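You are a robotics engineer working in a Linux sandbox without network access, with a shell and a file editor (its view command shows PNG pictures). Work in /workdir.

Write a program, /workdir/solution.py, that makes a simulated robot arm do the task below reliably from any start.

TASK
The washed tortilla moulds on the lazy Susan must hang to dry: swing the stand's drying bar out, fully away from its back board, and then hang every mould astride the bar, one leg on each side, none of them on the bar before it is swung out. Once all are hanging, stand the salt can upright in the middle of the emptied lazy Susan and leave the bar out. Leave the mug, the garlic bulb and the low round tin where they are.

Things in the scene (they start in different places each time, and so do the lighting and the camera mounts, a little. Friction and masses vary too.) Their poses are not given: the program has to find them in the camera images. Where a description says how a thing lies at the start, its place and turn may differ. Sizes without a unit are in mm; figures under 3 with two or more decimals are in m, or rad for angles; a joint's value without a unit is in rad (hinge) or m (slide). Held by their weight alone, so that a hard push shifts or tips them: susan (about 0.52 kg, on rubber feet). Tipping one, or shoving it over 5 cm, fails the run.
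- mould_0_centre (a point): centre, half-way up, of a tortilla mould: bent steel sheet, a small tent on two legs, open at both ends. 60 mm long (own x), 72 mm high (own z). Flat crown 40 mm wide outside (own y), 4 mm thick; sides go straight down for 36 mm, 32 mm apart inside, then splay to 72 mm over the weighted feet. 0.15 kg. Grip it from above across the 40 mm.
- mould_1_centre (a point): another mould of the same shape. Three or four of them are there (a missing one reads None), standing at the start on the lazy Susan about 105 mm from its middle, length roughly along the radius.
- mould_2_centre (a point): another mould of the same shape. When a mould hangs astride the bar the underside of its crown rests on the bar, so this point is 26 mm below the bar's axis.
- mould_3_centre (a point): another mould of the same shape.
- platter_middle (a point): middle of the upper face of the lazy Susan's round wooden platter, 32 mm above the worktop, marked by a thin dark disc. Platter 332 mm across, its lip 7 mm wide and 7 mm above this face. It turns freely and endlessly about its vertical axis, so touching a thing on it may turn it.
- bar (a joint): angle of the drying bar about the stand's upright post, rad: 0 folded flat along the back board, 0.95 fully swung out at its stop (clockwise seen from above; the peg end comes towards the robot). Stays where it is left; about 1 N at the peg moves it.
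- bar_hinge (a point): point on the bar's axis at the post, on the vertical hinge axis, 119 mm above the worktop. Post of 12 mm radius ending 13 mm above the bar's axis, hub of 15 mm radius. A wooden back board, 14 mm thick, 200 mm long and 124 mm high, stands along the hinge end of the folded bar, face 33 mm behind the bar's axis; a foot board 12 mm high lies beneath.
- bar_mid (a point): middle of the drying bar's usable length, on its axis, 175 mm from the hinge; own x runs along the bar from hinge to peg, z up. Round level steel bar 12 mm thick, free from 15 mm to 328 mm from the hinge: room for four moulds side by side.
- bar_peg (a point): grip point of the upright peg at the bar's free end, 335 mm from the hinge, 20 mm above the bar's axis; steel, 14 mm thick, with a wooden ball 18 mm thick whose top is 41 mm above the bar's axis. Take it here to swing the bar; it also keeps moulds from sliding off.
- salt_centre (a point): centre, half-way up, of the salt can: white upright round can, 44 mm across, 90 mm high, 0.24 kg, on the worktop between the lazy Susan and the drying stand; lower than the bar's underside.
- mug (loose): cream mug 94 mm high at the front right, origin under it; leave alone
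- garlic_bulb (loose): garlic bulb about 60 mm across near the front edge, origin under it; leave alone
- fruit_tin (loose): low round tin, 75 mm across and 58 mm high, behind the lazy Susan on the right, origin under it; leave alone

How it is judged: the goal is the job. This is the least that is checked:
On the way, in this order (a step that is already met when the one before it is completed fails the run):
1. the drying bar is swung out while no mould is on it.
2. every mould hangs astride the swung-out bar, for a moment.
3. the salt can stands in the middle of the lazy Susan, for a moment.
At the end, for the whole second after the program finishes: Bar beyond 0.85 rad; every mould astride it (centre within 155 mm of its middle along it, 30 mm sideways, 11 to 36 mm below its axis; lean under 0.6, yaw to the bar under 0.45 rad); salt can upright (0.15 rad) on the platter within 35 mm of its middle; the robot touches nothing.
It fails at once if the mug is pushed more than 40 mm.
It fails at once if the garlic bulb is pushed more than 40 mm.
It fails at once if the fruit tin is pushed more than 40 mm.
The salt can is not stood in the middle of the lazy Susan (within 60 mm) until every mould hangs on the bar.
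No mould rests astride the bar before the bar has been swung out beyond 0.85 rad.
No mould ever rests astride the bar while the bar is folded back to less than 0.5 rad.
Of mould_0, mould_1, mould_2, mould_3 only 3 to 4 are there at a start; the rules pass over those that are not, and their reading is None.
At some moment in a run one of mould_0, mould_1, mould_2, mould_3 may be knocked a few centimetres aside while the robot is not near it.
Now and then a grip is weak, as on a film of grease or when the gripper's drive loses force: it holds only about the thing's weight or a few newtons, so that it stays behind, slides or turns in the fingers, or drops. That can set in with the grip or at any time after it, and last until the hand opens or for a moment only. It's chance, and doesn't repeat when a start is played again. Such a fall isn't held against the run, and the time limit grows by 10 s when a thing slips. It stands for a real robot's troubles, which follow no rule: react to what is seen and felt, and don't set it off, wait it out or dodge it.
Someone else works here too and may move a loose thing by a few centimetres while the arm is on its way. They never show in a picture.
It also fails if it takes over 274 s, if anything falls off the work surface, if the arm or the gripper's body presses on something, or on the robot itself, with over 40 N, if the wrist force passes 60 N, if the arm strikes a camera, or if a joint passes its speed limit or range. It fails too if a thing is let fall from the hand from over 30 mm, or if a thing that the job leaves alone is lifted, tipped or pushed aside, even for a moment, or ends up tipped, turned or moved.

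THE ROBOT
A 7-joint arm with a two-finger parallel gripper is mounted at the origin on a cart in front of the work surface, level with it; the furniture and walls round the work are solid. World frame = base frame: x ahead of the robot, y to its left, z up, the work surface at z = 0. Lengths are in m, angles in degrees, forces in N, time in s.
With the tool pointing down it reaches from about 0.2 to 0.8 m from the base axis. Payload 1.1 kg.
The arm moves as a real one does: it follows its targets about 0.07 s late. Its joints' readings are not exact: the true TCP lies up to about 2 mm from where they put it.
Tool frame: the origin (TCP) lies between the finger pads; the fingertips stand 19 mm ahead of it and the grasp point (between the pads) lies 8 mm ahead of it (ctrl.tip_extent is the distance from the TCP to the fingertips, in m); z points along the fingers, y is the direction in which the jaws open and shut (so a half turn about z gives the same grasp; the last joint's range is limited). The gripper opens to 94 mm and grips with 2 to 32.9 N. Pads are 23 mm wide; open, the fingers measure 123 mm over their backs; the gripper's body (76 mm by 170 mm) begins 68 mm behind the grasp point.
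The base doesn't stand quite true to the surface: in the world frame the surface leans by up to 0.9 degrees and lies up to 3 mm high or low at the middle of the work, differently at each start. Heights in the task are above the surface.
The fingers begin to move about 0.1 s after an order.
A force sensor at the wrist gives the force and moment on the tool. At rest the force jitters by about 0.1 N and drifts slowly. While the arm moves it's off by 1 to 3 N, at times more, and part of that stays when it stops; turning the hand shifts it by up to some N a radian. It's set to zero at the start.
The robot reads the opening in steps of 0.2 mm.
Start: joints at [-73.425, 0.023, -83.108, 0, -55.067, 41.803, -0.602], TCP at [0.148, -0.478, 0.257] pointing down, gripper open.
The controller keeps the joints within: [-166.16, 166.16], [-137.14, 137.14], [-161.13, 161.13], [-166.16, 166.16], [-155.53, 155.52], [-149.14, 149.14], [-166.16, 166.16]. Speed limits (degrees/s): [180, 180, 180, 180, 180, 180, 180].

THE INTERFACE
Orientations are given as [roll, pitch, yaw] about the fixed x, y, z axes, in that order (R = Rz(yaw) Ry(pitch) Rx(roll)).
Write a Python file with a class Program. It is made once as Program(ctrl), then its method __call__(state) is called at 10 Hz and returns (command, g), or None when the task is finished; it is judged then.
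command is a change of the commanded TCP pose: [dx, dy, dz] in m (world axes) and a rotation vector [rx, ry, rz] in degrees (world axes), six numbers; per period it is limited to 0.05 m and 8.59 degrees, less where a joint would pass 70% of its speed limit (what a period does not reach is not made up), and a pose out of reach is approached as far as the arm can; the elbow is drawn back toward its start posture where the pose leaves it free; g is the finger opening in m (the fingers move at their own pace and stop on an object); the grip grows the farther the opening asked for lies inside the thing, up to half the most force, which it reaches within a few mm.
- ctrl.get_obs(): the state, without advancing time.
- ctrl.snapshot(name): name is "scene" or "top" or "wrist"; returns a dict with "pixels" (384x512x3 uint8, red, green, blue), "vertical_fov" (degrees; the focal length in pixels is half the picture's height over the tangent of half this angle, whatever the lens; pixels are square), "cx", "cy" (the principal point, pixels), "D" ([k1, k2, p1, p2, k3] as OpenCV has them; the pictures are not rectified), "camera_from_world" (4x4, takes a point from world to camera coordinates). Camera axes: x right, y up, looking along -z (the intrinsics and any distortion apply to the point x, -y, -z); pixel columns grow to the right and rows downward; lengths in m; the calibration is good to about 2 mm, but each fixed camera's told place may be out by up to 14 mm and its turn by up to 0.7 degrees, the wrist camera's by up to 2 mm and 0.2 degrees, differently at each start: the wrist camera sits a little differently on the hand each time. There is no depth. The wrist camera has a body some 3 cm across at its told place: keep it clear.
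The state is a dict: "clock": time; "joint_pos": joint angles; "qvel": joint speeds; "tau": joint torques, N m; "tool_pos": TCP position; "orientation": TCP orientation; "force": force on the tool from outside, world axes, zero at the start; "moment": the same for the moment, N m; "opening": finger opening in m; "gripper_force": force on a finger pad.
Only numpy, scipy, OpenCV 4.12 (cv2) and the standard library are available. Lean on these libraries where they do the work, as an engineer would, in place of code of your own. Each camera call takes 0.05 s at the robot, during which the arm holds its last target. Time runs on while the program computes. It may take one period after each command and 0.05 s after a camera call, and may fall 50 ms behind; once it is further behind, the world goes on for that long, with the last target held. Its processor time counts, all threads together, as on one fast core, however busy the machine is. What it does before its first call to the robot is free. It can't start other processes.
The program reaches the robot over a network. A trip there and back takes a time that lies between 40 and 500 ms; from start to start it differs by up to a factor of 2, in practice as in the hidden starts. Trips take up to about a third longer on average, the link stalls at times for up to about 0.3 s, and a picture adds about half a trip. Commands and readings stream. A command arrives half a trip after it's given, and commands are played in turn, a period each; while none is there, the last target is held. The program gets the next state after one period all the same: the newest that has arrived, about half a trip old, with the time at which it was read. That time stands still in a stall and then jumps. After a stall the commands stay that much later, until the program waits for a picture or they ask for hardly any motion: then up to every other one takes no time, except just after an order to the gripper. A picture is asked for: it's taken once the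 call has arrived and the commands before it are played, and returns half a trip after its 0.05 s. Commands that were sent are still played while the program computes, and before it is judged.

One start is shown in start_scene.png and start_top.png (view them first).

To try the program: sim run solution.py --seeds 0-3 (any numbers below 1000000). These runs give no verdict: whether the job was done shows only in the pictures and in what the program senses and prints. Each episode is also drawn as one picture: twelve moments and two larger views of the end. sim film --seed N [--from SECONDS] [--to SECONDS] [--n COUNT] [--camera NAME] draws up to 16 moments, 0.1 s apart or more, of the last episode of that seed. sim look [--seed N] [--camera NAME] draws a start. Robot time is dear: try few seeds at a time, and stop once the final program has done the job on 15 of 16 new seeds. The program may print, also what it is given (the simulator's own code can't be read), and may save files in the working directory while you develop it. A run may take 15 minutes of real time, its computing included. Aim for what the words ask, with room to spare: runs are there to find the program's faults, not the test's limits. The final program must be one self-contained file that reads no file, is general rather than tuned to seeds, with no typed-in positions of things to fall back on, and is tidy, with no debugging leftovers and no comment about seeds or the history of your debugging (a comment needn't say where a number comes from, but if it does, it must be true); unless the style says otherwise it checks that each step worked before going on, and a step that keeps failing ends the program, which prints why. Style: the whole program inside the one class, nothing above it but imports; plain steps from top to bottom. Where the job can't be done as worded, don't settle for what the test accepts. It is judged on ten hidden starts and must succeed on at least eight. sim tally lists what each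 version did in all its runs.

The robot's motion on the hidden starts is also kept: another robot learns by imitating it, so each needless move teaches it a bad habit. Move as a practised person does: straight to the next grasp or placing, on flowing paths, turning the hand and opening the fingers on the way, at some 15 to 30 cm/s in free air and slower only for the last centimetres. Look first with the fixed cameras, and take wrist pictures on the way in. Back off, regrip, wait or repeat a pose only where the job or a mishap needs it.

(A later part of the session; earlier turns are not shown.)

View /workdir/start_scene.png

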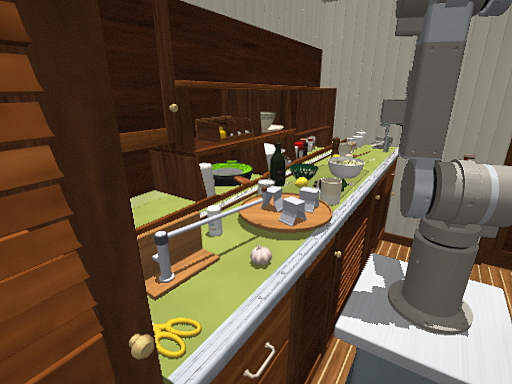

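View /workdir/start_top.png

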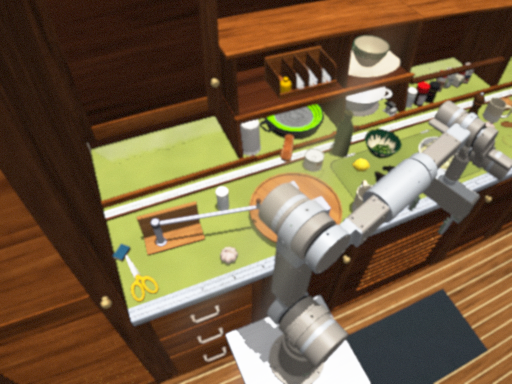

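```bash
cd /workdir; cp solution.py v3.py; cat > solution.py <<'E'
from dataclasses import dataclass
from itertools import product
from types import SimpleNamespace

import cv2
import numpy as np
from scipy.interpolate import interp1d
from scipy.optimize import minimize
from scipy.spatial.transform import Rotation


class Program:
    """Swing the drying bar out, hang the moulds on it, stand the salt can on the lazy Susan.

    Things are found by fitting their known outlines to pictures sorted into three colours.
    A pose is [x, y, z, yaw, pitch, roll] in m and degrees; the hand points down at zero pitch
    and roll. The steps are generators that yield one command per period.
    """

    GREY, WOOD, GREEN = 1, 2, 3
    WORKTOP_X, WORKTOP_Y = (0.355, 0.69), (-0.45, 0.40)  # the green area that is searched
    PLATTER_Z, PLATTER_RADIUS = 0.032, 0.166
    BAR_Z, PEG_RADIUS, SWING = 0.119, 0.335, np.degrees(0.95)
    HANGING_Z = BAR_Z - 0.026
    HALF_HEIGHT = {"mould": 0.036, "can": 0.045, "garlic": 0.024}
    FALLEN = (("mould", 0, 102.5), ("mould", 89, 0), ("can", 89, 0))  # pitch and roll of a thing that lies
    UPRIGHT = 25                                         # most lean of a thing that is gripped as if it stood
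    ROUGH = 0.1                                          # Thing.seen for a pose from the top camera
    CLEAR_Z = 0.215                                      # here the empty hand passes over everything
    PERIOD, SPEED, ACCELERATION, CREEP = 0.1, 0.28, 0.7, 0.022
    METRIC = np.array([1, 1, 1, 0.003, 0.005, 0.005])    # path length per m and per degree
    UP = np.array([0, 0, 1.0, 0, 0, 0])

    class Mishap(Exception):
        """A step did not work and may be tried again."""

    @dataclass(eq=False)
    class Thing:
        kind: str
        pose: np.ndarray
        seen: float            # share of its outline in the picture that gave the pose; 0 while it is lost
        handled: bool = False

    def __init__(self, ctrl):
        cv2.setNumThreads(1)
        self.ctrl = ctrl
        self.make_shapes()
        self.things, self.held, self.hinge_known = [], None, False
        self.steps = self.job()

    def __call__(self, state):
        self.state = state
        try:
            return next(self.steps, None)
        except self.Mishap as reason:
            print("Stopped:", reason)
            return None

    # ------------------------------------------------------------------ the job

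    def job(self):
        self.pose = np.r_[self.state["tool_pos"], self.state["orientation"][2] % 360, 0, 0]
        self.speed, self.opening = 0.0, self.state["opening"]
        self.survey()
        yield from self.attempt(self.look_at_platter)
        yield from self.attempt(self.swing_bar)
        yield from self.attempt(self.hang_moulds, tries=10)
        yield from self.attempt(self.place_can)
        print("Done:", len(self.hanging()), "moulds hang on the bar and the can stands on the lazy Susan.")

    def attempt(self, step, tries=5):
        for _ in range(tries):
            try:
                return (yield from step())
            except self.Mishap as mishap:
                reason = f"{step.__name__}: {mishap}"
                print(f"{self.state['clock']:.1f} s, {reason}")
                yield from self.back_off()
        raise self.Mishap(f"{tries} tries failed, the last in {reason}")

    def survey(self):
        """Find the platter, the stand, the can and the garlic with the top camera."""
        view = self.picture("top")
        self.platter = self.search(self.evidence(view, self.worktop()), "platter", self.WORKTOP_Y, step=0.05)
        edge = self.platter[1] + self.PLATTER_RADIUS
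        votes = self.evidence(view, self.worktop(), self.shape("platter", self.platter))
        self.stand = self.search(votes, "stand", (edge + 0.15, self.WORKTOP_Y[1]), yaw=270)
        self.bar = max((self.stand - [0, 0, 0, angle, 0, 0] for angle in np.arange(0, self.SWING)),
                       key=lambda pose: self.score([votes], self.shape("bar", pose)))
        between, readings = (edge - 0.02, self.stand[1]), []
        for order in (("can", "garlic"), ("garlic", "can")):  # both are pale: keep the pairing that explains more
            total, things = 0, []
            for kind in order:
                votes = self.evidence(view, self.worktop(between), self.furniture() + self.outlines(things))
                pose = self.search(votes, kind, between, z=self.HALF_HEIGHT[kind])
                total += self.score([votes], self.shape(kind, pose))
                things.append(self.Thing(kind, pose, self.ROUGH))
            readings.append((total, things))
        self.things = max(readings, key=lambda reading: reading[0])[1]
        self.can, self.garlic = sorted(self.things, key=lambda thing: thing.kind)

    def look_at_platter(self):
        """Measure the platter and the moulds on it while passing over them."""
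        yield from self.move([self.raised(), self.above(self.platter, 160, 0.31, back=0.055)], end_speed=0.15)
        view = self.picture("wrist")
        votes = self.evidence(view, self.worktop())
        self.platter = self.refit([votes], "platter", self.platter, [0.01, 0.01, 0.004])
        if self.score([votes], self.shape("platter", self.platter)) < 15000:
            raise self.Mishap("the lazy Susan is not in the picture")
        self.track([view])

    def swing_bar(self):
        """Take the peg loosely between the fingers and lead it round until the stop is felt."""
        look = self.above(self.on_bar(0.14), 185, 0.31, back=0.06) if self.hinge_known else \
            self.above(self.on_bar(0.3), 185, 0.26, back=0.045)
        yield from self.move([self.raised(), look], end_speed=0.1, opening=0.05)
        view = self.picture("wrist")
        (self.measure_bar if self.hinge_known else self.measure_peg)(view)
        self.track([view])
        stop = self.stand[3] - self.SWING
        grip = self.peg_pose(self.bar[3])
        yield from self.move([grip + 0.06 * self.UP, grip])
        yield from self.close(0.020)
        arc = [self.peg_pose(angle) for angle in np.linspace(self.bar[3], stop - 6, 14)[1:]]
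        yield from self.move(arc, top_speed=0.22, creep=np.radians(6.8) * self.PEG_RADIUS)
        reach = self.state["tool_pos"] - self.bar[:3]
        self.bar[3] = (np.degrees(np.arctan2(reach[1], reach[0])) + 0.5) % 360  # the peg trails in the loose grip
        if self.bar[3] > stop + 3:
            raise self.Mishap("the bar stopped short")
        self.stand[3] = self.bar[3] + self.SWING
        yield from self.let_go(0.045)

    def hang_moulds(self):
        while self.waiting() or (yield from self.more_to_hang()):
            yield from self.clear_the_way()
            if self.waiting() and (yield from self.fetch(self.next_mould())):
                yield from self.hang()

    def clear_the_way(self):
        """Put right what a mishap or a knock has left wrong; usually there is nothing to do."""
        if self.held:
            yield from self.set_aside()
        if not self.bar_is_out():
            yield from self.swing_bar()
        if not self.can.seen:
            yield from self.look_for(self.can)
        along, aside, _ = self.bar_frame(self.can.pose)
        if self.waiting() and abs(aside) < 0.061 and abs(along - self.free_slot()) < 0.055:
            yield from self.fetch(self.can)
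            yield from self.set_aside()

    def hang(self):
        """Carry the held mould to the bar, look at the bar on the way in, and lower the mould astride it."""
        yield from self.move([self.raised(0.225), self.beside_bar(self.free_slot(), 0.235)], end_speed=0.12)
        view = self.picture("wrist")
        self.track([view])
        self.measure_bar(view)
        seat = self.hand_for(self.on_bar(self.free_slot()) + self.HANGING_Z * self.UP[:3], self.bar[3])
        try:
            error = yield from self.put_down(seat, [seat + 0.11 * self.UP])
        except self.Mishap:
            if self.held:  # the can may have been moved into the way
                self.can.seen = 0
            raise
        self.bar[2] += np.clip(error, -0.005, 0.005)

    def more_to_hang(self):
        """See that the last mould hangs too, that the bar is still out and that the platter is empty."""
        yield from self.move([self.raised(0.2), self.beside_bar(self.bar_frame(self.pose)[0], 0.225)], end_speed=0.1)
        view = self.picture("wrist")
        self.track([view])
        self.measure_bar(view)
        if len(self.hanging()) < 4 and not self.waiting():
            place = self.left_on_platter(self.picture("scene"))
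            if place is not None:
                yield from self.look_over(place)
        if len(self.hanging()) < 3 and not self.waiting():
            self.things.append(self.Thing("mould", self.platter.copy(), seen=0, handled=True))
        return self.waiting() or not self.bar_is_out()

    def place_can(self):
        yield from self.fetch(self.can)
        seat = self.hand_for(np.r_[self.platter[:2], self.resting_z("can", self.platter)], self.pose[3])
        yield from self.put_down(seat, [self.raised(seat[2] + 0.05), seat + 0.045 * self.UP])
        yield from self.move([self.raised(0.19), self.above(self.platter, self.pose[3], 0.21, back=0.03)])
        if self.can not in self.track([self.picture("wrist")]):
            self.can.seen = 0
        if not self.can.seen or self.lean(self.can.pose) > self.UPRIGHT or self.apart(self.can.pose, self.platter) > 0.02:
            raise self.Mishap("the can does not stand in the middle")

    # ------------------------------------------------------------------ handling

    def fetch(self, thing):
        """Get a thing upright into the hand; false if it turns out to need no fetching."""
        for _ in range(4):
            if not self.held and not (yield from self.pick(thing)):
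                return False
            if self.lean(self.held.pose) < self.UPRIGHT:
                return True
            yield from self.set_aside()
        raise self.Mishap(f"the {thing.kind} will not stand up")

    def pick(self, thing):
        """Reach for a thing, take a last look at it on the way in, and grip it."""
        views = [] if thing.seen else (yield from self.look_for(thing))
        if thing not in self.things or self.hangs(thing):
            return False
        grip = self.plan_grip(thing)
        look = self.above(thing.pose, grip.pose[3], 0.2, back=0.05 if views else 0.035)
        yield from self.move([self.raised(), look], end_speed=0.1, opening=grip.opening)
        if thing not in self.track(views + [self.picture("wrist")]):
            thing.seen = 0
        if thing.seen < 0.3:
            raise self.Mishap(f"the {thing.kind} is not where it was")
        if self.hangs(thing):
            return False
        grip = self.plan_grip(thing)
        if grip.room < -0.01:
            raise self.Mishap(f"there is no room to grip the {thing.kind}")
        height = 0.06 if thing.pose[2] > 0.055 or grip.room > 0.03 else 0.16
        yield from self.move([grip.pose + height * self.UP, grip.pose], opening=grip.opening)
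        yield from self.close(grip.width - 0.01)
        if abs(self.state["opening"] - grip.width) > 0.004:
            thing.seen = 0
            raise self.Mishap(f"the fingers did not close on the {thing.kind}")
        if self.state["gripper_force"] < 8:
            raise self.Mishap("the grip is weak")
        self.held, self.grip, thing.handled = thing, grip, True
        along, aside, _ = self.bar_frame(thing.pose)
        if abs(aside) < 0.055 and along < self.PEG_RADIUS + 0.05:  # draw it out from under the bar
            away = (np.copysign(0.075, aside) - aside) * self.heading(self.bar[3] + 90)
            yield from self.move([self.pose + 0.008 * self.UP, self.pose + np.r_[away, 0, 0, 0] + 0.01 * self.UP])
        return True

    def look_over(self, place):
        yield from self.move([self.raised(), self.above(place, 185, 0.3, back=0.06)], opening=0.07)
        view = self.picture("wrist")
        self.track([view])
        return view

    def look_for(self, thing):
        """Look round for a lost thing, first where it was last; returns the view that shows it."""
        ys = np.linspace(self.platter[1], self.stand[1] - 0.08, 3)
        spots = sorted(product((0.43, 0.52, 0.61), ys, [0.0]), key=lambda spot: self.apart(spot, thing.pose))
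        for spot in [thing.pose, *map(np.array, spots)]:
            view = yield from self.look_over(spot)
            if thing.seen:
                return [view]
            if thing.kind == "mould" and not thing.handled:  # an old sighting of a mould that has since moved
                self.things.remove(thing)
                return []
        raise self.Mishap(f"the {thing.kind} is nowhere to be seen")

    def put_down(self, seat, via):
        """Lower the held thing until it is felt to rest, and let go; returns how far above the seat that was."""
        yield from self.move([*via, seat - 0.012 * self.UP], bend=0.035, creep=0.018)
        self.held.pose, self.held = self.carried(seat), None
        yield from self.let_go(min(self.grip.width + 0.02, 0.09))
        return self.pose[2] - seat[2]

    def set_aside(self):
        """Set the held thing down in a free place, tilting the hand to stand it up if it was lying."""
        thing, seat = self.held, self.free_seat()
        yield from self.put_down(seat, [self.raised(0.225), np.r_[seat[:2], 0.225, seat[3:]]])
        thing.seen = 0

    def back_off(self):
        """After a mishap: stop, open the hand if it is empty, and rise."""
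        self.speed = 0.0
        if not self.held:
            self.opening = min(max(self.opening + 0.03, 0.06), 0.09)
        yield self.command(np.r_[self.state["tool_pos"], self.pose[3:]], guarded=False)
        yield from self.move([self.raised()], guarded=False)

    # ------------------------------------------------------------------ planning

    def on_bar(self, along):
        return self.bar[:3] + along * self.heading(self.bar[3])

    def bar_frame(self, pose):
        """How far along the bar a place is, how far to the platter's side of it, and how high."""
        return self.rotation(self.bar).inv().apply(pose[:3] - self.bar[:3])

    def bar_is_out(self):
        return self.stand[3] - self.bar[3] > self.SWING - 3

    def hangs(self, thing):
        along, aside, z = self.bar_frame(thing.pose)
        return thing.kind == "mould" and thing.seen > 0 and 0 < along < self.PEG_RADIUS and abs(aside) < 0.025 and z > 0.075

    def hanging(self):
        return [thing for thing in self.things if self.hangs(thing)]

    def waiting(self):
        return [thing for thing in self.things if thing.kind == "mould" and not self.hangs(thing)]

    def next_mould(self):
        """A lost mould first, otherwise the one nearest to the stand that leaves room for the fingers."""
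        return max(self.waiting(), key=lambda mould: (not mould.seen, self.plan_grip(mould).room > 0, mould.pose[1]))

    def free_slot(self):
        """The free place on the bar nearest to the hinge that keeps the hand off the cupboard."""
        taken = [self.bar_frame(mould.pose)[0] for mould in self.hanging()]
        for spacing, along in product((0.067, 0.063), np.arange(0.058, 0.296, 0.001)):
            if self.on_bar(along)[1] < self.WORKTOP_Y[1] - 0.11 and all(abs(along - other) > spacing for other in taken):
                return along
        raise self.Mishap("no room is left on the bar")

    def resting_z(self, kind, place):
        on_platter = self.apart(place, self.platter) < self.PLATTER_RADIUS
        return self.platter[2] + self.PLATTER_Z * on_platter + self.HALF_HEIGHT[kind]

    def laid(self, kind, pose):
        """The pose moved up or down until the thing rests on the platter or the worktop."""
        lowest = min(corners[:, 2].min() for _, corners in self.shape(kind, pose))
        return pose + (self.resting_z(kind, pose) - self.HALF_HEIGHT[kind] - lowest) * self.UP

    def raised(self, z=CLEAR_Z):
        return np.r_[self.pose[:2], max(z, self.pose[2]), self.pose[3:]]

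    def above(self, place, yaw, z, back=0.0):
        """The hand at height z over a place, drawn back so that the wrist camera sees the place."""
        return np.r_[(place[:3] + back * self.heading(yaw))[:2], z, yaw, 0, 0]

    def beside_bar(self, along, z):
        """The hand on the platter's side of the bar, from where the wrist camera sees past what it holds."""
        return self.above(self.on_bar(along) + 0.05 * self.heading(self.bar[3] + 90), self.bar[3], z)

    def peg_pose(self, direction):
        """The hand at the peg when the bar points in a direction; it turns half as far as the bar."""
        peg = self.bar[:3] + self.PEG_RADIUS * self.heading(direction)
        return self.above(peg, (direction + self.stand[3] - self.SWING) / 2, self.bar[2] + 0.156)

    def carried(self, hand):
        """The pose of the held thing when the hand is at a pose."""
        turn = self.rotation(hand) * self.rotation(self.grip.pose).inv()
        return np.r_[hand[:3] + turn.apply((self.held.pose - self.grip.pose)[:3]),
                     (turn * self.rotation(self.held.pose)).as_euler("ZYX", degrees=True)]

    def hand_for(self, centre, yaw, pitch=0.0):
        """The pose of the hand that brings the held thing's centre to a point."""
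        return np.r_[centre - self.carried(np.r_[0, 0, 0, yaw, pitch, 0])[:3], yaw, pitch, 0]

    def plan_grip(self, thing):
        """The plainest grip that leaves the hand clear. A lying thing is taken with the hand leaning its way."""
        own_x, own_y, own_z = self.rotation(thing.pose).as_matrix().T
        lying, is_can = self.lean(thing.pose) > self.UPRIGHT, thing.kind == "can"
        by_ends = lying and not is_can and abs(own_x[2]) < abs(own_y[2])
        width = 0.044 if is_can else 0.060 if by_ends else 0.040
        if is_can and not lying:
            yaws = [self.pose[3] + turn for turn in (0, -30, 30, -60, 60, -90, 90)]
        else:
            along = own_z if is_can else np.cross(own_x if by_ends else own_y, [0, 0, 1])
            near = np.clip(self.pose[3], 150, 195)
            yaws = near + (np.degrees(np.arctan2(along[1], along[0])) - near + 90) % 180 - 90 + np.array([0, 180, -180])
        pads = thing.pose[:3] + own_z * (0.028 if is_can else 0.022 if lying else 0.019)
        heights, grips = self.height_map(thing), []
        for tilt, rise, gap, shift, yaw in product((0.5, 0.3, 0) if lying else [0], (0.004, 0.008) if lying else (0, 0.011),
                                                   (0.028, 0.014), [0] if lying or is_can else (0, 0.012, -0.012), yaws):
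            if not 50 < yaw < 290:
                continue
            lean = np.clip(np.degrees(np.arctan2(own_z @ self.heading(yaw), own_z[2])), -105, 105) * lying
            pose = np.r_[pads + shift * own_x + [0, 0, rise], yaw, lean * tilt, 0]
            pose[:3] += self.rotation(pose).apply([0, 0, 0.008])
            room = self.room(heights, pose, width + gap)
            grips.append(SimpleNamespace(pose=pose, width=width, opening=width + gap, lean=lean, room=room))
            if room > 0.004:
                break
        return max(grips, key=lambda grip: grip.room)

    def free_seat(self):
        """Where the hand can set the held thing down, standing if it can tilt that far, otherwise as it lay."""
        kind, pitch = self.held.kind, self.grip.pose[4] - self.grip.lean
        pitches = [np.clip(pitch, -55, 55)] if abs(pitch) < 75 else [self.grip.pose[4], -50, 50]
        heights = self.height_map(self.held)
        ring = np.array([radius * self.heading(angle) for radius in (0.02, 0.04, 0.06) for angle in range(0, 360, 20)])
        places = product(np.arange(0.41, 0.64, 0.02), np.arange(self.platter[1] - 0.1, self.WORKTOP_Y[1] - 0.14, 0.02), [0.0])
        for place in sorted(map(np.array, places), key=lambda place: self.apart(place, self.pose)):
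            ground = self.height_at(heights, place + ring)
            if np.ptp(ground) > 0 or ground[0] > 0.05 or 0.1 < self.apart(place, self.platter) < 0.2 \
                    or abs(self.bar_frame(place)[1]) < 0.09 or kind == "can" and self.waiting() and ground[0] > 0.01:
                continue
            for yaw in sorted(range(90, 271, 30), key=lambda yaw: abs(yaw - self.pose[3])):
                centre = self.laid(kind, np.r_[place, self.carried(np.r_[place, yaw, pitches[0], 0])[3:]])[:3]
                seat = self.hand_for(centre, yaw, pitches[0])
                if all(self.room(heights, np.r_[seat[:4], each, 0], self.grip.opening) > 0 for each in pitches):
                    return seat
        raise self.Mishap(f"there is no free place for the {kind}")

    def height_map(self, without):
        """How high everything but one thing stands, in mm on a 2 mm grid; 255 is a wall."""
        def block(xs, ys, height):
            return height, np.array(list(product(xs, ys, [0.0])))

        (_, back), (_, left) = self.WORKTOP_X, self.WORKTOP_Y
        solid = self.furniture() + self.outlines(thing for thing in self.things if thing is not without and thing.seen)
        tops = sorted(((int(1000 * corners[:, 2].max()), corners) for _, corners in solid), key=lambda top: top[0])
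        clutter = block((0.3, 1), (-1, self.platter[1] - 0.12), 90)
        walls = [block((back + 0.08, 1), (-1, 1), 255), block((0.3, 1), (left, 1), 255), block((0, 0.2), (-0.2, 0.2), 255)]
        plan = SimpleNamespace(colour=np.zeros((700, 500)), matrix=np.array([[500, 0, 0, 0], [0, 500, 0, 400], [0, 0, 0, 1]]))
        _, heights = self.paint(plan, [block((0, 1), (-1, 1), 0), clutter, block((back, 1), (-1, 1), 30), *tops, *walls])
        return cv2.dilate(heights, np.ones((5, 5), np.uint8))

    @staticmethod
    def height_at(heights, points):
        cells = np.clip(points[:, :2] * 500 + [0, 400], 0, [499, 699]).astype(int)
        found = heights[cells[:, 1], cells[:, 0]]
        return np.where(found == 255, 1.0, found / 1000)

    def room(self, heights, hand, opening):
        """The least gap between the hand at a pose and what lies below it."""
        fingers = [(x, side * (opening / 2 + y), z) for x, side, y, z in
                   product((-0.012, 0, 0.012), (-1, 1), (0, 0.007, 0.015), (-0.019, 0.01, 0.04))]
        points = self.rotation(hand).apply(np.vstack([fingers, self.hand_points])) + hand[:3]
        return np.min(points[:, 2] - self.height_at(heights, points))

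    # ------------------------------------------------------------------ motion

    def command(self, pose, guarded=True):
        """One period's command; raises a mishap if the held thing is gone or the hand meets something."""
        if self.held and self.state["opening"] < self.grip.width - 0.007:
            thing, self.held = self.held, None
            if self.apart(self.state["tool_pos"], self.grip.pose) > 0.02:
                thing.pose, thing.seen = np.r_[self.state["tool_pos"][:2], thing.pose[2:]], 0
            raise self.Mishap(f"the {thing.kind} slipped")
        if guarded and np.linalg.norm(self.state["force"]) > 15:
            raise self.Mishap("the hand ran into something")
        turn = self.rotation(pose) * self.rotation(self.pose).inv()
        change = np.r_[pose[:3] - self.pose[:3], turn.as_rotvec(degrees=True)]
        self.pose = np.array(pose)
        return change, self.opening

    def trajectory(self, poses, end_speed, top_speed, bend, creep):
        """Pose, speed and way left for each period: corners rounded, gentle braking into the end."""
        corners = np.array([self.pose, *poses]) * self.METRIC
        corners = corners[np.r_[True, np.linalg.norm(np.diff(corners, axis=0), axis=1) > 1e-5]]
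        if len(corners) < 2:
            return []
        path, t = [corners[:1]], np.linspace(0, 1, 12)[:, None]
        for before, corner, after in zip(corners, corners[1:], corners[2:]):
            entry, leave = (corner + (end - corner) * min(0.49, bend / np.linalg.norm(end - corner))
                            for end in (before, after))
            path.append((1 - t) ** 2 * entry + 2 * t * (1 - t) * corner + t ** 2 * leave)
        path = np.vstack(path + [corners[-1:]])
        lengths = np.r_[0, np.cumsum(np.linalg.norm(np.diff(path, axis=0), axis=1))]
        way, ds = np.linspace(0, lengths[-1], 200, retstep=True)
        path = interp1d(lengths, path, axis=0)(way)
        curvature = np.linalg.norm(np.gradient(np.gradient(path, ds, axis=0), ds, axis=0), axis=1)
        squared = np.minimum(top_speed ** 2, 2 * self.ACCELERATION / np.maximum(curvature, 1e-6))
        braking = self.ACCELERATION * np.maximum(way[-1] - way - creep, 0)
        squared = np.minimum(squared, (self.CREEP if creep else end_speed) ** 2 + braking)
        squared[0] = min(squared[0], self.speed ** 2)
        speed = np.sqrt(np.min(squared + 2 * self.ACCELERATION * np.abs(way[:, None] - way), axis=1))
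        times = np.r_[0, np.cumsum(2 * ds / (speed[1:] + speed[:-1]))]
        ticks = np.linspace(0, times[-1], max(1, round(times[-1] / self.PERIOD)) + 1)[1:]
        rows = interp1d(times, np.c_[path / self.METRIC, speed, way[-1] - way], axis=0)(ticks)
        return [(row[:6], row[6], row[7]) for row in rows]

    def move(self, poses, end_speed=0.0, top_speed=SPEED, bend=0.05, creep=0.0, opening=None, guarded=True):
        """Flow through poses. With creep, go slowly for that last stretch and stop where contact is felt."""
        self.opening = opening or self.opening
        periods, forces = self.trajectory(poses, end_speed, top_speed, bend, creep), []
        for pose, self.speed, left in periods + periods[-1:] * (5 if creep else 0):
            forces.append(self.state["force"])
            if creep and left < creep + 0.02:
                way = (poses[-1] - poses[-2])[:3] / np.linalg.norm((poses[-1] - poses[-2])[:3])
                if (np.median(forces[-9:], axis=0) - forces[-1]) @ way > 4.5:
                    self.speed, lead = 0.0, (self.pose[:3] - self.state["tool_pos"]) @ way
                    yield self.command(self.pose - np.r_[lead * way, 0, 0, 0], guarded=False)
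                    return
            yield self.command(pose, guarded)
        if creep:
            raise self.Mishap("the expected contact was not felt")

    def close(self, opening):
        """Stand still until the fingers have closed to an opening or grip something."""
        self.opening = opening
        for _ in range(12):
            yield self.command(self.pose, guarded=False)
            if self.state["opening"] < opening + 0.003 or self.state["gripper_force"] > 8:
                return

    def let_go(self, opening):
        """Stand still until the fingers have begun to open."""
        self.opening, start = opening, self.state["opening"]
        for _ in range(12):
            yield self.command(self.pose, guarded=False)
            if self.state["opening"] > start + 0.002:
                return

    # ------------------------------------------------------------------ measuring

    def measure_peg(self, view):
        """Fit the peg's place, the bar's direction and the foot board's, which tells where the stop is."""
        votes = self.evidence(view, self.worktop(), self.shape("platter", self.platter) + self.outlines(self.things))

        def bar(numbers):
            x, y, direction = numbers
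            return np.r_[np.r_[x, y, self.platter[2]] - self.PEG_RADIUS * self.heading(direction), direction, 0, 0]

        def corner(numbers):
            return self.shape("board corner", np.r_[numbers[:2], self.stand[2], numbers[2], 0, 0])

        start, across = np.r_[self.on_bar(self.PEG_RADIUS)[:2], self.bar[3]], self.heading(self.bar[3] + 90)
        best = max((start + offset * across for offset in np.arange(-0.05, 0.051, 0.005)),
                   key=lambda numbers: self.score([votes], self.shape("bar", bar(numbers))))
        for steps in ([0.006, 0.01, 1.5], [0.003, 0.004, 0.5]):
            best = self.fit([votes], lambda numbers: self.shape("bar", bar(numbers)), best, steps)
        if self.score([votes], self.shape("bar", bar(best))) < 1500:
            raise self.Mishap("the bar is not in the picture")
        shift = np.r_[(bar(best) - self.bar)[:3], 0, 0, 0]  # the top camera's error
        self.bar, self.stand, self.hinge_known = bar(best), self.stand + shift, True
        for thing in self.things:
            if thing.seen == self.ROUGH:
                thing.pose = thing.pose + shift
        x, y, _ = self.stand[:3] + self.rotation(self.stand).apply([0.145, -0.03, 0])
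        tries = [self.fit([votes], corner, np.r_[x, y, self.stand[3] + turn], [0.004, 0.004, 2], 0.1) for turn in (0, -3)]
        self.stand[3] = max(tries, key=lambda numbers: self.score([votes], corner(numbers)))[2]

    def measure_bar(self, view):
        """Fit the bar's direction, and the hinge's place too if the post is in the picture."""
        votes = self.evidence(view, self.worktop(), self.outlines(self.loose()) + self.in_hand())
        slack = 0.002 if self.project(view, self.bar[None, :3] + [0, 0, self.BAR_Z])[0, 1] > 30 else 0

        def build(bar):
            return self.shape("stand", np.r_[bar[:3], self.stand[3:]]) + self.shape("bar", bar)

        directions = np.r_[self.bar[3], self.stand[3] - np.arange(0, self.SWING + 3, 1.5)]
        bar = max((np.r_[self.bar[:3], direction, 0, 0] for direction in directions),
                  key=lambda bar: self.score([votes], self.shape("bar", bar)))
        bar = self.fit([votes], build, bar, [slack, slack, 0, 0.7], 0.1)
        if self.score([votes], self.shape("bar", bar)) > 600:
            self.bar, self.stand[:3] = bar, bar[:3]

    def left_on_platter(self, view):
        """Where a fixed camera sees grey on the platter's face, or None."""
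        apparent = self.platter
        for step in (0.02, 0.005):
            near = self.worktop((self.platter[1] - 0.25, self.platter[1] + 0.2))
            apparent = self.refit([self.evidence(view, near)], "platter", apparent, [step, step])
        view.matrix[:, 3] += view.matrix[:, :3] @ (apparent - self.platter)[:3]
        known = self.mask(view, self.shape("bar", self.bar) + self.outlines(self.things), grow=5)
        grey = (view.colour == self.GREY) & self.mask(view, self.shape("face", self.platter)) & ~known
        if np.count_nonzero(grey) < 12:
            return None
        return self.unproject(view, np.argwhere(grey).mean(axis=0)[::-1], 0.05)

    def track(self, views):
        """Explain each grey patch on the platter or the worktop as a thing; returns the things that were seen."""
        view, pending, found = views[-1], self.loose(), []
        area = self.shape("platter", self.platter) + self.worktop((self.platter[1] - 0.08, self.WORKTOP_Y[1] - 0.05))
        zone = self.worktop() + self.shape("platter", self.platter + 0.05 * self.UP) + area
        known = self.furniture() + self.in_hand()
        for thing in pending:
            if thing.kind == "mould" and self.share(view, self.outlines([thing]), view.colour > self.GREY) > 0.6:
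                thing.seen = 0
        patches = self.evidence(view, area, known).votes[self.GREY] > 0
        for _ in range(7):
            _, radius, _, pixel = cv2.minMaxLoc(cv2.distanceTransform(patches.astype(np.uint8), cv2.DIST_L2, 3))
            if radius < 9:
                break
            place = self.unproject(view, pixel, 0.07)
            others = [thing for thing in pending if thing.seen and self.apart(thing.pose, place) > 0.05]
            votes = [self.evidence(each, zone, known + self.outlines(others)) for each in views]
            kind, pose, seen, misfit = self.identify(votes, place, pending)
            patches &= ~self.mask(view, self.shape(kind, pose), grow=4)
            patches[max(pixel[1] - 20, 0):pixel[1] + 20, max(pixel[0] - 20, 0):pixel[0] + 20] = False
            thing = misfit < 0.15 and seen > 0.08 and self.match(kind, pose, seen, pending)
            if thing:
                found.append(thing)
                known += self.shape(kind, pose)
                pending = [other for other in pending if other is not thing]
        return found

    def identify(self, votes, place, pending):
        """The kind and pose that best explain the patch at a place, and how well they do.

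        What is expected there is tried first, then anything standing, then lying or leaning things."""
        round_thing = min(self.can, self.garlic, key=lambda thing: self.apart(thing.pose, place))
        if not self.can.seen and self.apart(self.garlic.pose, place) > 0.035:
            round_thing = self.can  # from straight above the two look alike, so their places tell them apart
        possible = [thing for thing in pending if thing.kind == "mould" or thing is round_thing]
        near = [thing for thing in possible if thing.seen and self.apart(thing.pose, place) < 0.07]
        upset = {thing.kind for thing in possible if not thing.seen or thing in near and self.lean(thing.pose) > self.UPRIGHT}
        expected = [(thing.kind, thing.pose) for thing in near]
        standing = [(kind, np.r_[place[:2], self.resting_z(kind, place), yaw, 0, 0])
                    for kind in sorted({"mould", *upset, *(thing.kind for thing in near)})
                    for yaw in ((0, 60, 120) if kind == "mould" else [0])]
        if abs(self.bar_frame(place)[1]) < 0.04:
            standing.append(("mould", self.above(place, self.bar[3], self.bar[2] + self.HANGING_Z)))
        lying = [(kind, self.laid(kind, np.r_[place, yaw, pitch, roll]))
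                 for kind, pitch, roll in self.FALLEN if kind in upset for yaw in range(0, 360, 45)]

        def settle(kind, pose, step):
            turns, sways = kind == "mould" or self.lean(pose) > self.UPRIGHT, self.hangs(self.Thing(kind, pose, 1))
            return kind, self.refit(votes, kind, pose, [step, step, 0, 1500 * step * turns, 0, 1000 * step * sways], 0.15)

        tries = []
        for starts in filter(None, (expected, standing, lying)):
            tries += [settle(kind, pose, 0.008) for kind, pose in starts]
            kind, pose = settle(*max(tries, key=lambda each: self.score(votes, self.shape(*each))), 0.003)
            seen, misfit = self.agreement(votes[-1], self.shape(kind, pose))
            if misfit < (0.05 if upset else 0.07 if kind == "mould" else 0.12) and seen > 0.05:
                return kind, pose, seen, misfit
        if kind in upset and len(votes) > 1:
            for _ in range(3):
                pose = self.refit(votes, kind, pose, [0.005, 0.005, 0.005, 10, 10, 10])
        return kind, pose, *self.agreement(votes[-1], self.shape(kind, pose))

    def match(self, kind, pose, seen, pending):
        """Give a sighting to the thing it belongs to, or enter a new mould."""
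        same = [thing for thing in pending if thing.kind == kind and
                (self.apart(thing.pose, pose) < 0.06 or seen > 0.3 and not thing.seen)]
        if same:
            thing = min(same, key=lambda thing: self.apart(thing.pose, pose))
            if seen > min(thing.seen, 0.3):
                thing.pose, thing.seen = pose, seen
            return thing
        if kind == "mould" and self.apart(pose, self.platter) < 0.15:
            self.things.append(self.Thing(kind, pose, seen))
            return self.things[-1]
        return None

    # ------------------------------------------------------------------ shapes

    def make_shapes(self):
        """Each shape is a list of (colour, corners of a convex piece), farthest piece first. Sizes in mm."""
        def grid(xs, ys, zs):
            return np.array(list(product(xs, ys, zs))) / 1000

        def round_body(rings, x=0, sides=16):
            angles = np.linspace(0, 2 * np.pi, sides, endpoint=False)
            return np.array([(x + r * np.cos(a), r * np.sin(a), z) for r, z in rings for a in angles]) / 1000

        grey, wood, ends = self.GREY, self.WOOD, (-30, 30)
        mould = [(grey, grid(ends, (-20, 20), (32, 36)))]
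        for s in (-1, 1):
            mould += [(grey, grid(ends, (16 * s, 20 * s), (0, 36))),
                      (grey, np.vstack([grid(ends, (16 * s, 20 * s), [0]), grid(ends, (31 * s, 36 * s), [-36])]))]
        boards = [(wood, grid((-55, 145), (33, 47), (0, 124))), (wood, grid((-55, 145), (-30, 47), (0, 12)))]
        self.shapes = {
            "mould": mould,
            "can": [(grey, round_body([(20, -45), (21, 45)]))],
            "garlic": [(grey, round_body([(15, -24), (28, -10), (28, 6), (12, 24), (2, 38)]))],
            "platter": [(wood, round_body([(165, 22), (165, 39)], sides=48))],
            "face": [(wood, round_body([(145, 32)], sides=48))],
            "stand": boards + [(grey, grid((-11, 11), (0, 33), (12, 70))), (grey, round_body([(15, 12), (12, 132)])),
                               (grey, round_body([(15, 110), (15, 128)]))],
            "board corner": [(wood, corners - [0.145, -0.03, 0]) for _, corners in boards],
            "bar": [(grey, round_body([(6, 0), (6, 335)], sides=8)[:, ::-1] + [0, 0, self.BAR_Z]),
                    (grey, round_body([(7, 112), (7, 145)], x=335)),
                    (wood, round_body([(5, 144), (9, 149), (9, 153), (5, 159)], x=335))],
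        }
        self.hand_points = np.vstack([grid(np.linspace(-38, 38, 7), np.linspace(-85, 85, 13), (60, 100, 140)),  # body
                                      grid((-88, -52), (-34, 2), (115, 150)),                                   # camera
                                      grid((-50, 0, 50), (-50, 0, 50), (200, 260, 320))])                       # wrist

    def shape(self, kind, pose):
        """The pieces of a thing at a pose, in world coordinates."""
        turn = self.rotation(pose).as_matrix().T
        return [(colour, corners @ turn + pose[:3]) for colour, corners in self.shapes[kind]]

    def outlines(self, things):
        return [piece for thing in things for piece in self.shape(thing.kind, thing.pose)]

    def loose(self):
        return [thing for thing in self.things if thing is not self.held]

    def in_hand(self):
        return self.shape(self.held.kind, self.carried(self.pose)) if self.held else []

    def furniture(self):
        return self.shape("platter", self.platter) + self.shape("stand", self.stand) + self.shape("bar", self.bar)

    def worktop(self, ys=WORKTOP_Y):
        return [(self.GREEN, np.array(list(product(self.WORKTOP_X, ys, [0.0]))))]

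    @staticmethod
    def rotation(pose):
        return Rotation.from_euler("ZYX", pose[3:], degrees=True)

    @staticmethod
    def heading(yaw):
        return np.array([np.cos(np.radians(yaw)), np.sin(np.radians(yaw)), 0.0])

    @staticmethod
    def lean(pose):
        return np.degrees(np.arccos(np.prod(np.cos(np.radians(pose[4:])))))

    @staticmethod
    def apart(one, other):
        return np.hypot(one[0] - other[0], one[1] - other[1])

    # ------------------------------------------------------------------ pictures

    def picture(self, name):
        """Take a picture, rectify it and sort its pixels by colour; 0 marks the robot."""
        shot = self.ctrl.snapshot(name)
        focal = shot["pixels"].shape[0] / 2 / np.tan(np.radians(shot["vertical_fov"]) / 2)
        lens = np.array([[focal, 0, shot["cx"]], [0, focal, shot["cy"]], [0, 0, 1]])
        red, green, blue = cv2.split(cv2.undistort(shot["pixels"], lens, np.asarray(shot["D"])).astype(np.float32) + 3)
        colour = np.where(green < 0.82 * red, self.WOOD, self.GREEN).astype(np.uint8)
        grey = (blue > 0.7 * np.maximum(red, green)) & (red > 0.6 * blue)
        colour[grey] = self.GREY
        if name == "wrist":  # the fingers, and the grey plate in front of the lens
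            colour[224:] = 0
            colour[172:, 264:][grey[172:, 264:]] = 0
        if name == "top":    # the arm is the only broad grey thing
            disc = cv2.getStructuringElement(cv2.MORPH_ELLIPSE, (33, 33))
            arm = cv2.dilate(cv2.morphologyEx(grey.astype(np.uint8), cv2.MORPH_OPEN, disc), np.ones((9, 9), np.uint8))
            colour[grey & (arm > 0)] = 0
        return SimpleNamespace(colour=colour, matrix=lens @ np.diag([1, -1, -1]) @ shot["camera_from_world"][:3])

    @staticmethod
    def project(view, points):
        image = points @ view.matrix[:, :3].T + view.matrix[:, 3]
        return image[:, :2] / np.maximum(image[:, 2:], 0.02)

    @staticmethod
    def unproject(view, pixel, z):
        """The point at height z that is seen at a pixel."""
        m = view.matrix
        x, y, w = np.linalg.solve(np.c_[m[:, :2], m[:, 2] * z + m[:, 3]], [*pixel, 1])
        return np.array([x / w, y / w, z])

    def paint(self, view, pieces):
        """Draw pieces as the camera would see them: the window they fall in and its colours."""
        outlines = [self.project(view, corners) for _, corners in pieces]
        every, size = np.vstack(outlines), view.colour.shape[::-1]
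        low = np.clip(every.min(0) - 1, 0, np.subtract(size, 1)).astype(int)
        high = np.clip(every.max(0) + 2, low + 1, size).astype(int)
        canvas = np.zeros((high - low)[::-1], np.uint8)
        for (colour, _), outline in zip(pieces, outlines):
            cv2.fillConvexPoly(canvas, cv2.convexHull(((outline - low) * 16).astype(np.int32)), colour, shift=4)
        return np.s_[low[1]:high[1], low[0]:high[0]], canvas

    def mask(self, view, pieces, grow=0):
        whole = np.zeros_like(view.colour)
        if pieces:
            window, canvas = self.paint(view, pieces)
            whole[window] = canvas
        return cv2.dilate(whole, np.ones((2 * grow + 1,) * 2, np.uint8)) > 0

    def evidence(self, view, zone, known=()):
        """Per colour, each pixel's vote for a thing of that colour: +1 if it has the colour and lies in
        the zone, 0 if something known or in front may explain it, otherwise -1."""
        inside, votes = self.mask(view, zone), {}
        for colour in (self.GREY, self.WOOD):
            free = inside & ~self.mask(view, [piece for piece in known if piece[0] == colour], grow=2)
            match = view.colour == colour
            votes[colour] = (match & free).astype(np.int8) - (~match & (view.colour > self.GREY))
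        return SimpleNamespace(colour=view.colour, matrix=view.matrix, votes=votes)

    def score(self, views, pieces):
        total = 0
        for view in views:
            window, canvas = self.paint(view, pieces)
            for colour in {colour for colour, _ in pieces}:
                total += int(view.votes[colour][window].sum(where=canvas == colour))
        return total

    def share(self, view, pieces, pixels):
        """The share of the pieces' whole outline, in the picture or not, that falls on some pixels."""
        outline = cv2.convexHull(self.project(view, np.vstack([corners for _, corners in pieces])).astype(np.float32))
        return np.count_nonzero(pixels & self.mask(view, pieces)) / cv2.contourArea(outline)

    def agreement(self, view, pieces):
        """The share of a grey thing's outline that is seen, and the pixels against it per pixel for it."""
        inside, votes = self.mask(view, pieces), view.votes[self.GREY]
        around = self.mask(view, pieces, grow=6) & ~self.mask(view, pieces, grow=1)
        against = np.count_nonzero(votes[inside] < 0) + np.count_nonzero(votes[around] > 0)
        return self.share(view, pieces, votes > 0), against / max(np.count_nonzero(votes[inside] > 0), 1)

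    def fit(self, views, build, start, steps, tolerance=0.05):
        """Adjust the numbers in start that have a step until the pieces built from them match the views."""
        free = np.eye(len(steps), len(start))[np.nonzero(steps)] * np.compress(steps, steps)[:, None]
        simplex = np.vstack([np.zeros(len(free)), np.eye(len(free))])
        best = minimize(lambda u: u @ u - self.score(views, build(start + u @ free)), simplex[0], method="Nelder-Mead",
                        options={"initial_simplex": simplex, "xatol": tolerance, "fatol": np.inf})
        return start + best.x @ free

    def refit(self, views, kind, pose, steps, tolerance=0.05):
        return self.fit(views, lambda pose: self.shape(kind, pose), pose, steps, tolerance)

    def search(self, view, kind, ys, z=0.0, yaw=0.0, step=0.02):
        """The best pose of a thing over a stretch of the worktop."""
        grid = (np.array([x, y, z, yaw, 0, 0]) for x in np.arange(*self.WORKTOP_X, step) for y in np.arange(*ys, step))
        pose = max(grid, key=lambda pose: self.score([view], self.shape(kind, pose)))
        return self.refit([view], kind, pose, [step / 2, step / 2, 0, 3 if yaw else 0])
E
cat >> wrap.txt <<'E'
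    def log(s, *what):
        print(round(s.state["clock"], 1), *[np.round(w, 4) if not isinstance(w, str) else w for w in what])
    VERBOSE = False
    def identify(s, *a):
        r = super().identify(*a)
        if s.VERBOSE or r[3] > .12 or s.lean(r[1]) > 20: s.log('    ', *r)
        return r
    def put_down(s, *a):
        r = yield from super().put_down(*a)
        s.log('seated', r); return r
    def close(s, o):
        if o > .025 and s.VERBOSE: s.log('grip', s.pose)
        yield from super().close(o)
    def measure_bar(s, v):
        super().measure_bar(v)
        if s.VERBOSE or abs(s.stand[3] - s.bar[3] - 54.4) > 1.2: s.log('bar', s.stand[3] - s.bar[3])
    def left_on_platter(s, v):
        r = super().left_on_platter(v)
        if r is not None: s.log('LEFT', r)
        return r
    def swing_bar(s):
        yield from super().swing_bar()
        s.log('swung', s._stand - s.stand[3])
    def measure_peg(s, v):
        super().measure_peg(v); s._stand = s.stand[3]
    def job(s):
        yield from super().job()
        s.picture('scene'); s.picture('top')
        s.log('final can', (s.can.pose - s.platter)[:2], 'hung', np.array([s.bar_frame(m.pose)[:2] for m in s.hanging()]).ravel())
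E
cat > drop.txt <<'E'
_P2 = Program
class Program(_P2):
    """Test rig: opens the fingers for a moment part-way through some carries."""
    VERBOSE = True
    def __init__(s, c):
        super().__init__(c); s._n = 0; s._was = None; s._until = 0; s._rng = np.random.default_rng(); s._at = 9
    def __call__(s, st):
        r = super().__call__(st)
        if r is None: return r
        if s.held is not None and s._was is None:
            s._n += 1
            go = (s._n in (1, 4) and s.held.kind == 'mould') or (s.held.kind == 'can' and not hasattr(s, '_c'))
            if s.held.kind == 'can': s._c = 1
            s._at = s._rng.uniform(.15, .85) if go and s.lean(s.held.pose) < 25 else 9
            s._goal = s.on_bar(s.free_slot()) if s.held.kind == 'mould' else s.platter
        s._was = s.held
        if s.held is not None and s.apart(s.pose, s.grip.pose) > s._at * s.apart(s._goal, s.grip.pose):
            s._at = 9; s._until = 2; s.log('DROP', s.pose)
        if s._until:
            s._until -= 1
            return r[0], s.grip.width + 0.008
        return r
E
./go.sh 7-8 drop.txt
```

```text
seed 7: ran (60.86 s, 0.74 s of it while the program computed)
  peaks (forces smoothed over 0.04 s; joint_speed as a share of its limit): {'wrist_N': 17.96, 'joint_speed': 0.51}; upsets: ['mould_2 knocked at 27.1 s']
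    2.1      mould [  0.4987  -0.2944   0.0676 154.5293   0.       0.    ] 0.9663 0.0448
    2.1      mould [  0.4926  -0.1299   0.0676 109.3218   0.       0.    ] 0.904 0.0335
    2.1      mould [  0.3935  -0.1671   0.0676 174.1253   0.       0.    ] 0.2876 0.0298
    3.5      can [0.6391 0.0368 0.0446 0.     0.     0.    ] 1.0387 0.0479
    8.1 swung 0.635
    10.1      mould [  0.4946  -0.1295   0.0676 109.4355   0.       0.    ] 0.9254 0.0155
    10.1      mould [  0.3945  -0.1676   0.0676 175.3794   0.       0.    ] 0.7776 0.0474
    11.2 grip [  0.4946  -0.1295   0.0946 109.4355   0.       0.    ]
    13.3 DROP [  0.5721   0.1257   0.2323 186.2899   0.       0.    ]
    13.8 s, hang_moulds: the mould slipped
    14.9      mould [ 0.56    0.1289  0.0356 11.5066  0.      0.    ] 0.9743 0.0154
    14.9      can [0.6399 0.0337 0.0446 0.     0.     0.    ] 1.0083 0.0228
    15.9      can [0.6399 0.0337 0.0446 0.     0.     0.    ] 0.8675 0.0265
    15.9      mould [ 0.5604  0.1292  0.0356 11.1228  0.      0.    ] 1.0015 0.0033
    17.1 grip [  0.5722   0.1316   0.0626 191.1228   0.       0.    ]
    18.1 s, hang_moulds: the mould slipped
    19.4      can [0.6402 0.0342 0.0446 0.     0.     0.    ] 1.0076 0.0288
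    19.4      mould [ 0.5567  0.1282  0.0356 10.7068  0.      0.    ] 0.8029 0.0041
    20.9 grip [  0.5567   0.1282   0.0736 190.7068   0.       0.    ]
    22.7 bar 55.3123
    24.7 seated 0.0027
    27.1      garlic [0.3971 0.0092 0.0236 0.     0.     0.    ] 0.9345 0.0987
    27.1      mould [  0.3931  -0.1731   0.0676 179.0612   0.       0.    ] 0.7029 0.0149
    27.1      mould [  0.5054  -0.2953   0.0676 156.7794   0.       0.    ] 0.0784 0.0254
    28.1 grip [  0.3931  -0.1731   0.0946 179.0612   0.       0.    ]
    30.2 DROP [  0.516    0.1169   0.2331 207.2191   0.       0.    ]
    30.8      mould [  0.5323   0.2381   0.0953 214.8201   0.      13.2602] 0.5935 0.0226
    30.8      can [0.6414 0.0304 0.0446 0.     0.     0.    ] 0.5732 0.0154
    30.8 bar 54.7435
    30.8 s, hang_moulds: the mould slipped
    32.1      mould [ 0.5207  0.1418  0.0356 24.6038  0.      0.    ] 0.9883 0.0114
    32.1      can [0.6405 0.0328 0.0446 0.     0.     0.    ] 0.5724 0.0277
    32.1      mould [  0.5319   0.2386   0.0953 214.8562   0.      12.5927] 0.7521 0.0146
    33.0      can [0.6411 0.0318 0.0446 0.     0.     0.    ] 0.4591 0.0211
    33.0      mould [ 0.5211  0.1418  0.0356 25.0577  0.      0.    ] 1.0027 0.0032
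    33.0      mould [  0.5325   0.2388   0.0953 214.2753   0.      12.8768] 0.5638 0.0091
    34.6 grip [  0.5211   0.1418   0.0736 205.0577   0.       0.    ]
    36.0      can [0.6411 0.0313 0.0446 0.     0.     0.    ] 0.7546 0.0151
    36.0      mould [  0.5323   0.2383   0.0953 214.7247   0.      12.9779] 0.7681 0.0144
    36.0 bar 54.6998
    38.1 seated -0.0012
    40.6      mould [  0.5041  -0.2937   0.0676 157.4185   0.       0.    ] 0.9139 0.0236
    41.7 grip [  0.5041  -0.2937   0.0946 157.4185   0.       0.    ]
    44.5      can [0.6422 0.0324 0.0446 0.     0.     0.    ] 0.6427 0.0245
    44.5      mould [  0.5328   0.2386   0.0953 214.6581   0.      13.1727] 0.2317 0.0138
    44.5      mould [ 0.4794  0.1986  0.0953 34.007   0.     -0.8071] 0.721 0.0103
    44.5 bar 54.656
    46.4 seated 0.0048
    47.3      can [0.6419 0.0312 0.0446 0.     0.     0.    ] 0.3721 0.0291
    47.3      mould [  0.533    0.2388   0.0953 215.1425   0.      13.6191] 0.2385 0.0058
    47.3      mould [ 0.4791  0.1986  0.0953 34.5446  0.     -1.0849] 0.7007 0.0084
    47.3      mould [   0.424     0.161     0.0941 -146.3869    0.       -1.6399] 0.5125 0.009
    47.3 bar 54.656
    48.6      mould [   0.4822    0.1931    0.0941 -145.5299    0.      -91.0972] 0.1453 0.0051
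    48.6      can [0.6394 0.0347 0.0446 0.     0.     0.    ] 1.0256 0.0326
    48.6      mould [  0.5305   0.2401   0.0953 214.9628   0.      17.5794] 0.0892 0.0124
    49.7 grip [  0.6394   0.0347   0.0806 214.4716   0.       0.    ]
    51.1 DROP [  0.5543  -0.1028   0.1598 214.4716   0.       0.    ]
    51.6 s, place_can: the can slipped
    53.4      can [ 0.5516 -0.1039  0.0766  0.      0.      0.    ] 1.0378 0.0247
    53.4      garlic [0.3959 0.009  0.0236 0.     0.     0.    ] 0.9324 0.1062
    54.3      can [ 0.5516 -0.1039  0.0766  0.      0.      0.    ] 1.0247 0.0229
    55.5 grip [  0.5516  -0.1039   0.1126 185.       0.       0.    ]
    58.1 seated -0.0006
    59.1      can [ 0.4912 -0.2069  0.0766  0.      0.      0.    ] 0.7976 0.025
    59.1      garlic [0.3945 0.0097 0.0236 0.     0.     0.    ] 0.467 0.0442
    Done: 3 moulds hang on the bar and the can stands on the lazy Susan.
    59.1 final can [ 0.0008 -0.0007] hung [ 0.2386 -0.0001  0.1056 -0.0026  0.1719  0.    ]
seed 8: ran (57.76 s, 1.01 s of it while the program computed)
  peaks (forces smoothed over 0.04 s; joint_speed as a share of its limit): {'wrist_N': 14.84, 'joint_speed': 0.53}; upsets: ['salt was moved 16 mm at 6.2 s', 'mould_3 knocked at 14.0 s']
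    2.1      mould [ 0.5693 -0.1701  0.0682 97.5553  0.      0.    ] 0.7855 0.0229
    2.1      mould [ 0.4713 -0.1783  0.0682  1.4168  0.      0.    ] 0.9848 0.0287
    2.1      mould [ 0.411  -0.2741  0.0682 51.7389  0.      0.    ] 0.8719 0.0428
    3.4      can [0.5283 0.126  0.0452 0.     0.     0.    ] 0.9569 0.0745
    3.4      mould [ 0.5676 -0.1696  0.0682 96.5553  0.      0.    ] 0.4582 0.0975
    7.9 swung -0.0523
    10.0      mould [ 0.4728 -0.1809  0.0682  2.8576  0.      0.    ] 0.8754 0.0468
    10.0      mould [ 0.5699 -0.1721  0.0682 98.2824  0.      0.    ] 0.674 0.0233
    11.0 grip [  0.5699  -0.1721   0.0952 278.2824   0.       0.    ]
    12.6 DROP [  0.5891  -0.0003   0.2294 249.13     0.       0.    ]
    13.1 s, hang_moulds: the mould slipped
    14.4      mould [ 0.5787  0.0212  0.0362 68.5434  0.      0.    ] 0.9095 0.0324
    14.4      can [0.537  0.139  0.0452 0.     0.     0.    ] 0.975 0.0654
    15.8      mould [ 0.5793  0.0199  0.0362 68.7459  0.      0.    ] 0.9778 0.032
    15.8      can [0.5356 0.1394 0.0452 0.     0.     0.    ] 0.2825 0.0543
    15.8      garlic [0.3947 0.0345 0.0242 0.     0.     0.    ] 0.7733 0.2826
    17.0 grip [  0.5793   0.0199   0.0632 248.7459   0.       0.    ]
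    19.2 bar 54.9261
    20.9 seated 0.0054
    23.3      mould [ 0.4713 -0.1798  0.0682  1.1775  0.      0.    ] 0.7408 0.0173
    23.3      garlic [0.3908 0.0355 0.0242 0.     0.     0.    ] 0.5753 0.1434
    24.4 grip [  0.4713  -0.1798   0.0952 181.1775   0.       0.    ]
    26.9      mould [ 0.5883  0.2637  0.0932 31.3243  0.      0.416 ] 0.6816 0.0255
    26.9 bar 54.4448
    29.1 seated -0.0054
    31.7      mould [ 0.4118 -0.2765  0.0682 52.129   0.      0.    ] 0.6963 0.022
    32.7 grip [  0.4118  -0.2765   0.0952 232.129    0.       0.    ]
    33.9 DROP [  0.4277  -0.2002   0.2268 228.4829   0.       0.    ]
    34.4 s, hang_moulds: the mould slipped
    35.6      mould [ 0.4317 -0.1672  0.0682 39.0034  0.      0.    ] 0.9339 0.0294
    35.6      garlic [0.3936 0.0351 0.0242 0.     0.     0.    ] 0.8357 0.2347
    35.6      can [0.5337 0.1392 0.0452 0.     0.     0.    ] 0.0909 0.0837
    36.7      mould [ 0.4321 -0.1673  0.0682 38.738   0.      0.    ] 0.9789 0.0237
    36.7      garlic [0.3951 0.0358 0.0242 0.     0.     0.    ] 0.44 0.0955
    37.8 grip [  0.4321  -0.1673   0.0952 218.738    0.       0.    ]
    40.2      can [0.5375 0.1404 0.0452 0.     0.     0.    ] 0.9492 0.0368
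    40.2      mould [ 0.5889  0.2637  0.0932 31.311   0.      0.4658] 0.1553 0.0069
    40.2      mould [ 0.5341  0.2288  0.0982 31.2055  0.      1.9863] 0.6713 0.0425
    40.2 bar 54.8823
    42.3 seated -0.0003
    43.2      mould [ 0.5889  0.2633  0.0932 31.1764  0.     -0.2138] 0.2355 0.0069
    43.2      can [0.5375 0.1398 0.0452 0.     0.     0.    ] 0.8738 0.0474
    43.2      mould [ 0.5334  0.2277  0.0982 31.7808  0.      1.6897] 0.6722 0.0441
    43.2      mould [ 0.4775  0.195   0.0932 31.0629  0.      0.5138] 0.5133 0.0152
    43.2 bar 54.8823
    44.4      mould [ 0.5337  0.2272  0.0982 31.9725  0.      2.4719] 0.3425 0.0254
    44.4      can [0.5376 0.1394 0.0452 0.     0.     0.    ] 0.9782 0.0216
    44.4      mould [ 0.4787  0.1947  0.0932 31.3502  0.      0.1552] 0.6932 0.0217
    44.4      mould [ 0.6021  0.2713  0.0362 31.3496  0.      0.    ] 0.0524 0.0107
    46.0 grip [  0.5376   0.1394   0.0812 271.3092   0.       0.    ]
    47.6 DROP [  0.489   -0.1056   0.1596 271.3092   0.       0.    ]
    48.1 s, place_can: the can slipped
    50.5      can [ 0.4908 -0.113   0.0772  0.      0.      0.    ] 1.0265 0.0164
    50.5      garlic [0.3943 0.0353 0.0242 0.     0.     0.    ] 0.835 0.2362
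    51.5      can [ 0.4912 -0.1122  0.0772  0.      0.      0.    ] 1.0288 0.0025
    51.5      garlic [0.3923 0.0362 0.0242 0.     0.     0.    ] 0.6669 0.1802
    52.7 grip [  0.4912  -0.1122   0.1132 185.       0.       0.    ]
    55.1 seated 0.0011
    56.1      can [ 0.4701 -0.2029  0.0772  0.      0.      0.    ] 0.7674 0.0496
    56.1      garlic [0.3915 0.0377 0.0242 0.     0.     0.    ] 0.4966 0.0703
    Done: 3 moulds hang on the bar and the can stands on the lazy Susan.
    56.1 final can [ 0.0002 -0.0009] hung [0.0548 0.0001 0.1203 0.003  0.1842 0.0022]
seed 7 drawn, picture: /workdir/pics/film_26_7.png
seed 8 drawn, picture: /workdir/pics/film_26_8.png
2 run
```

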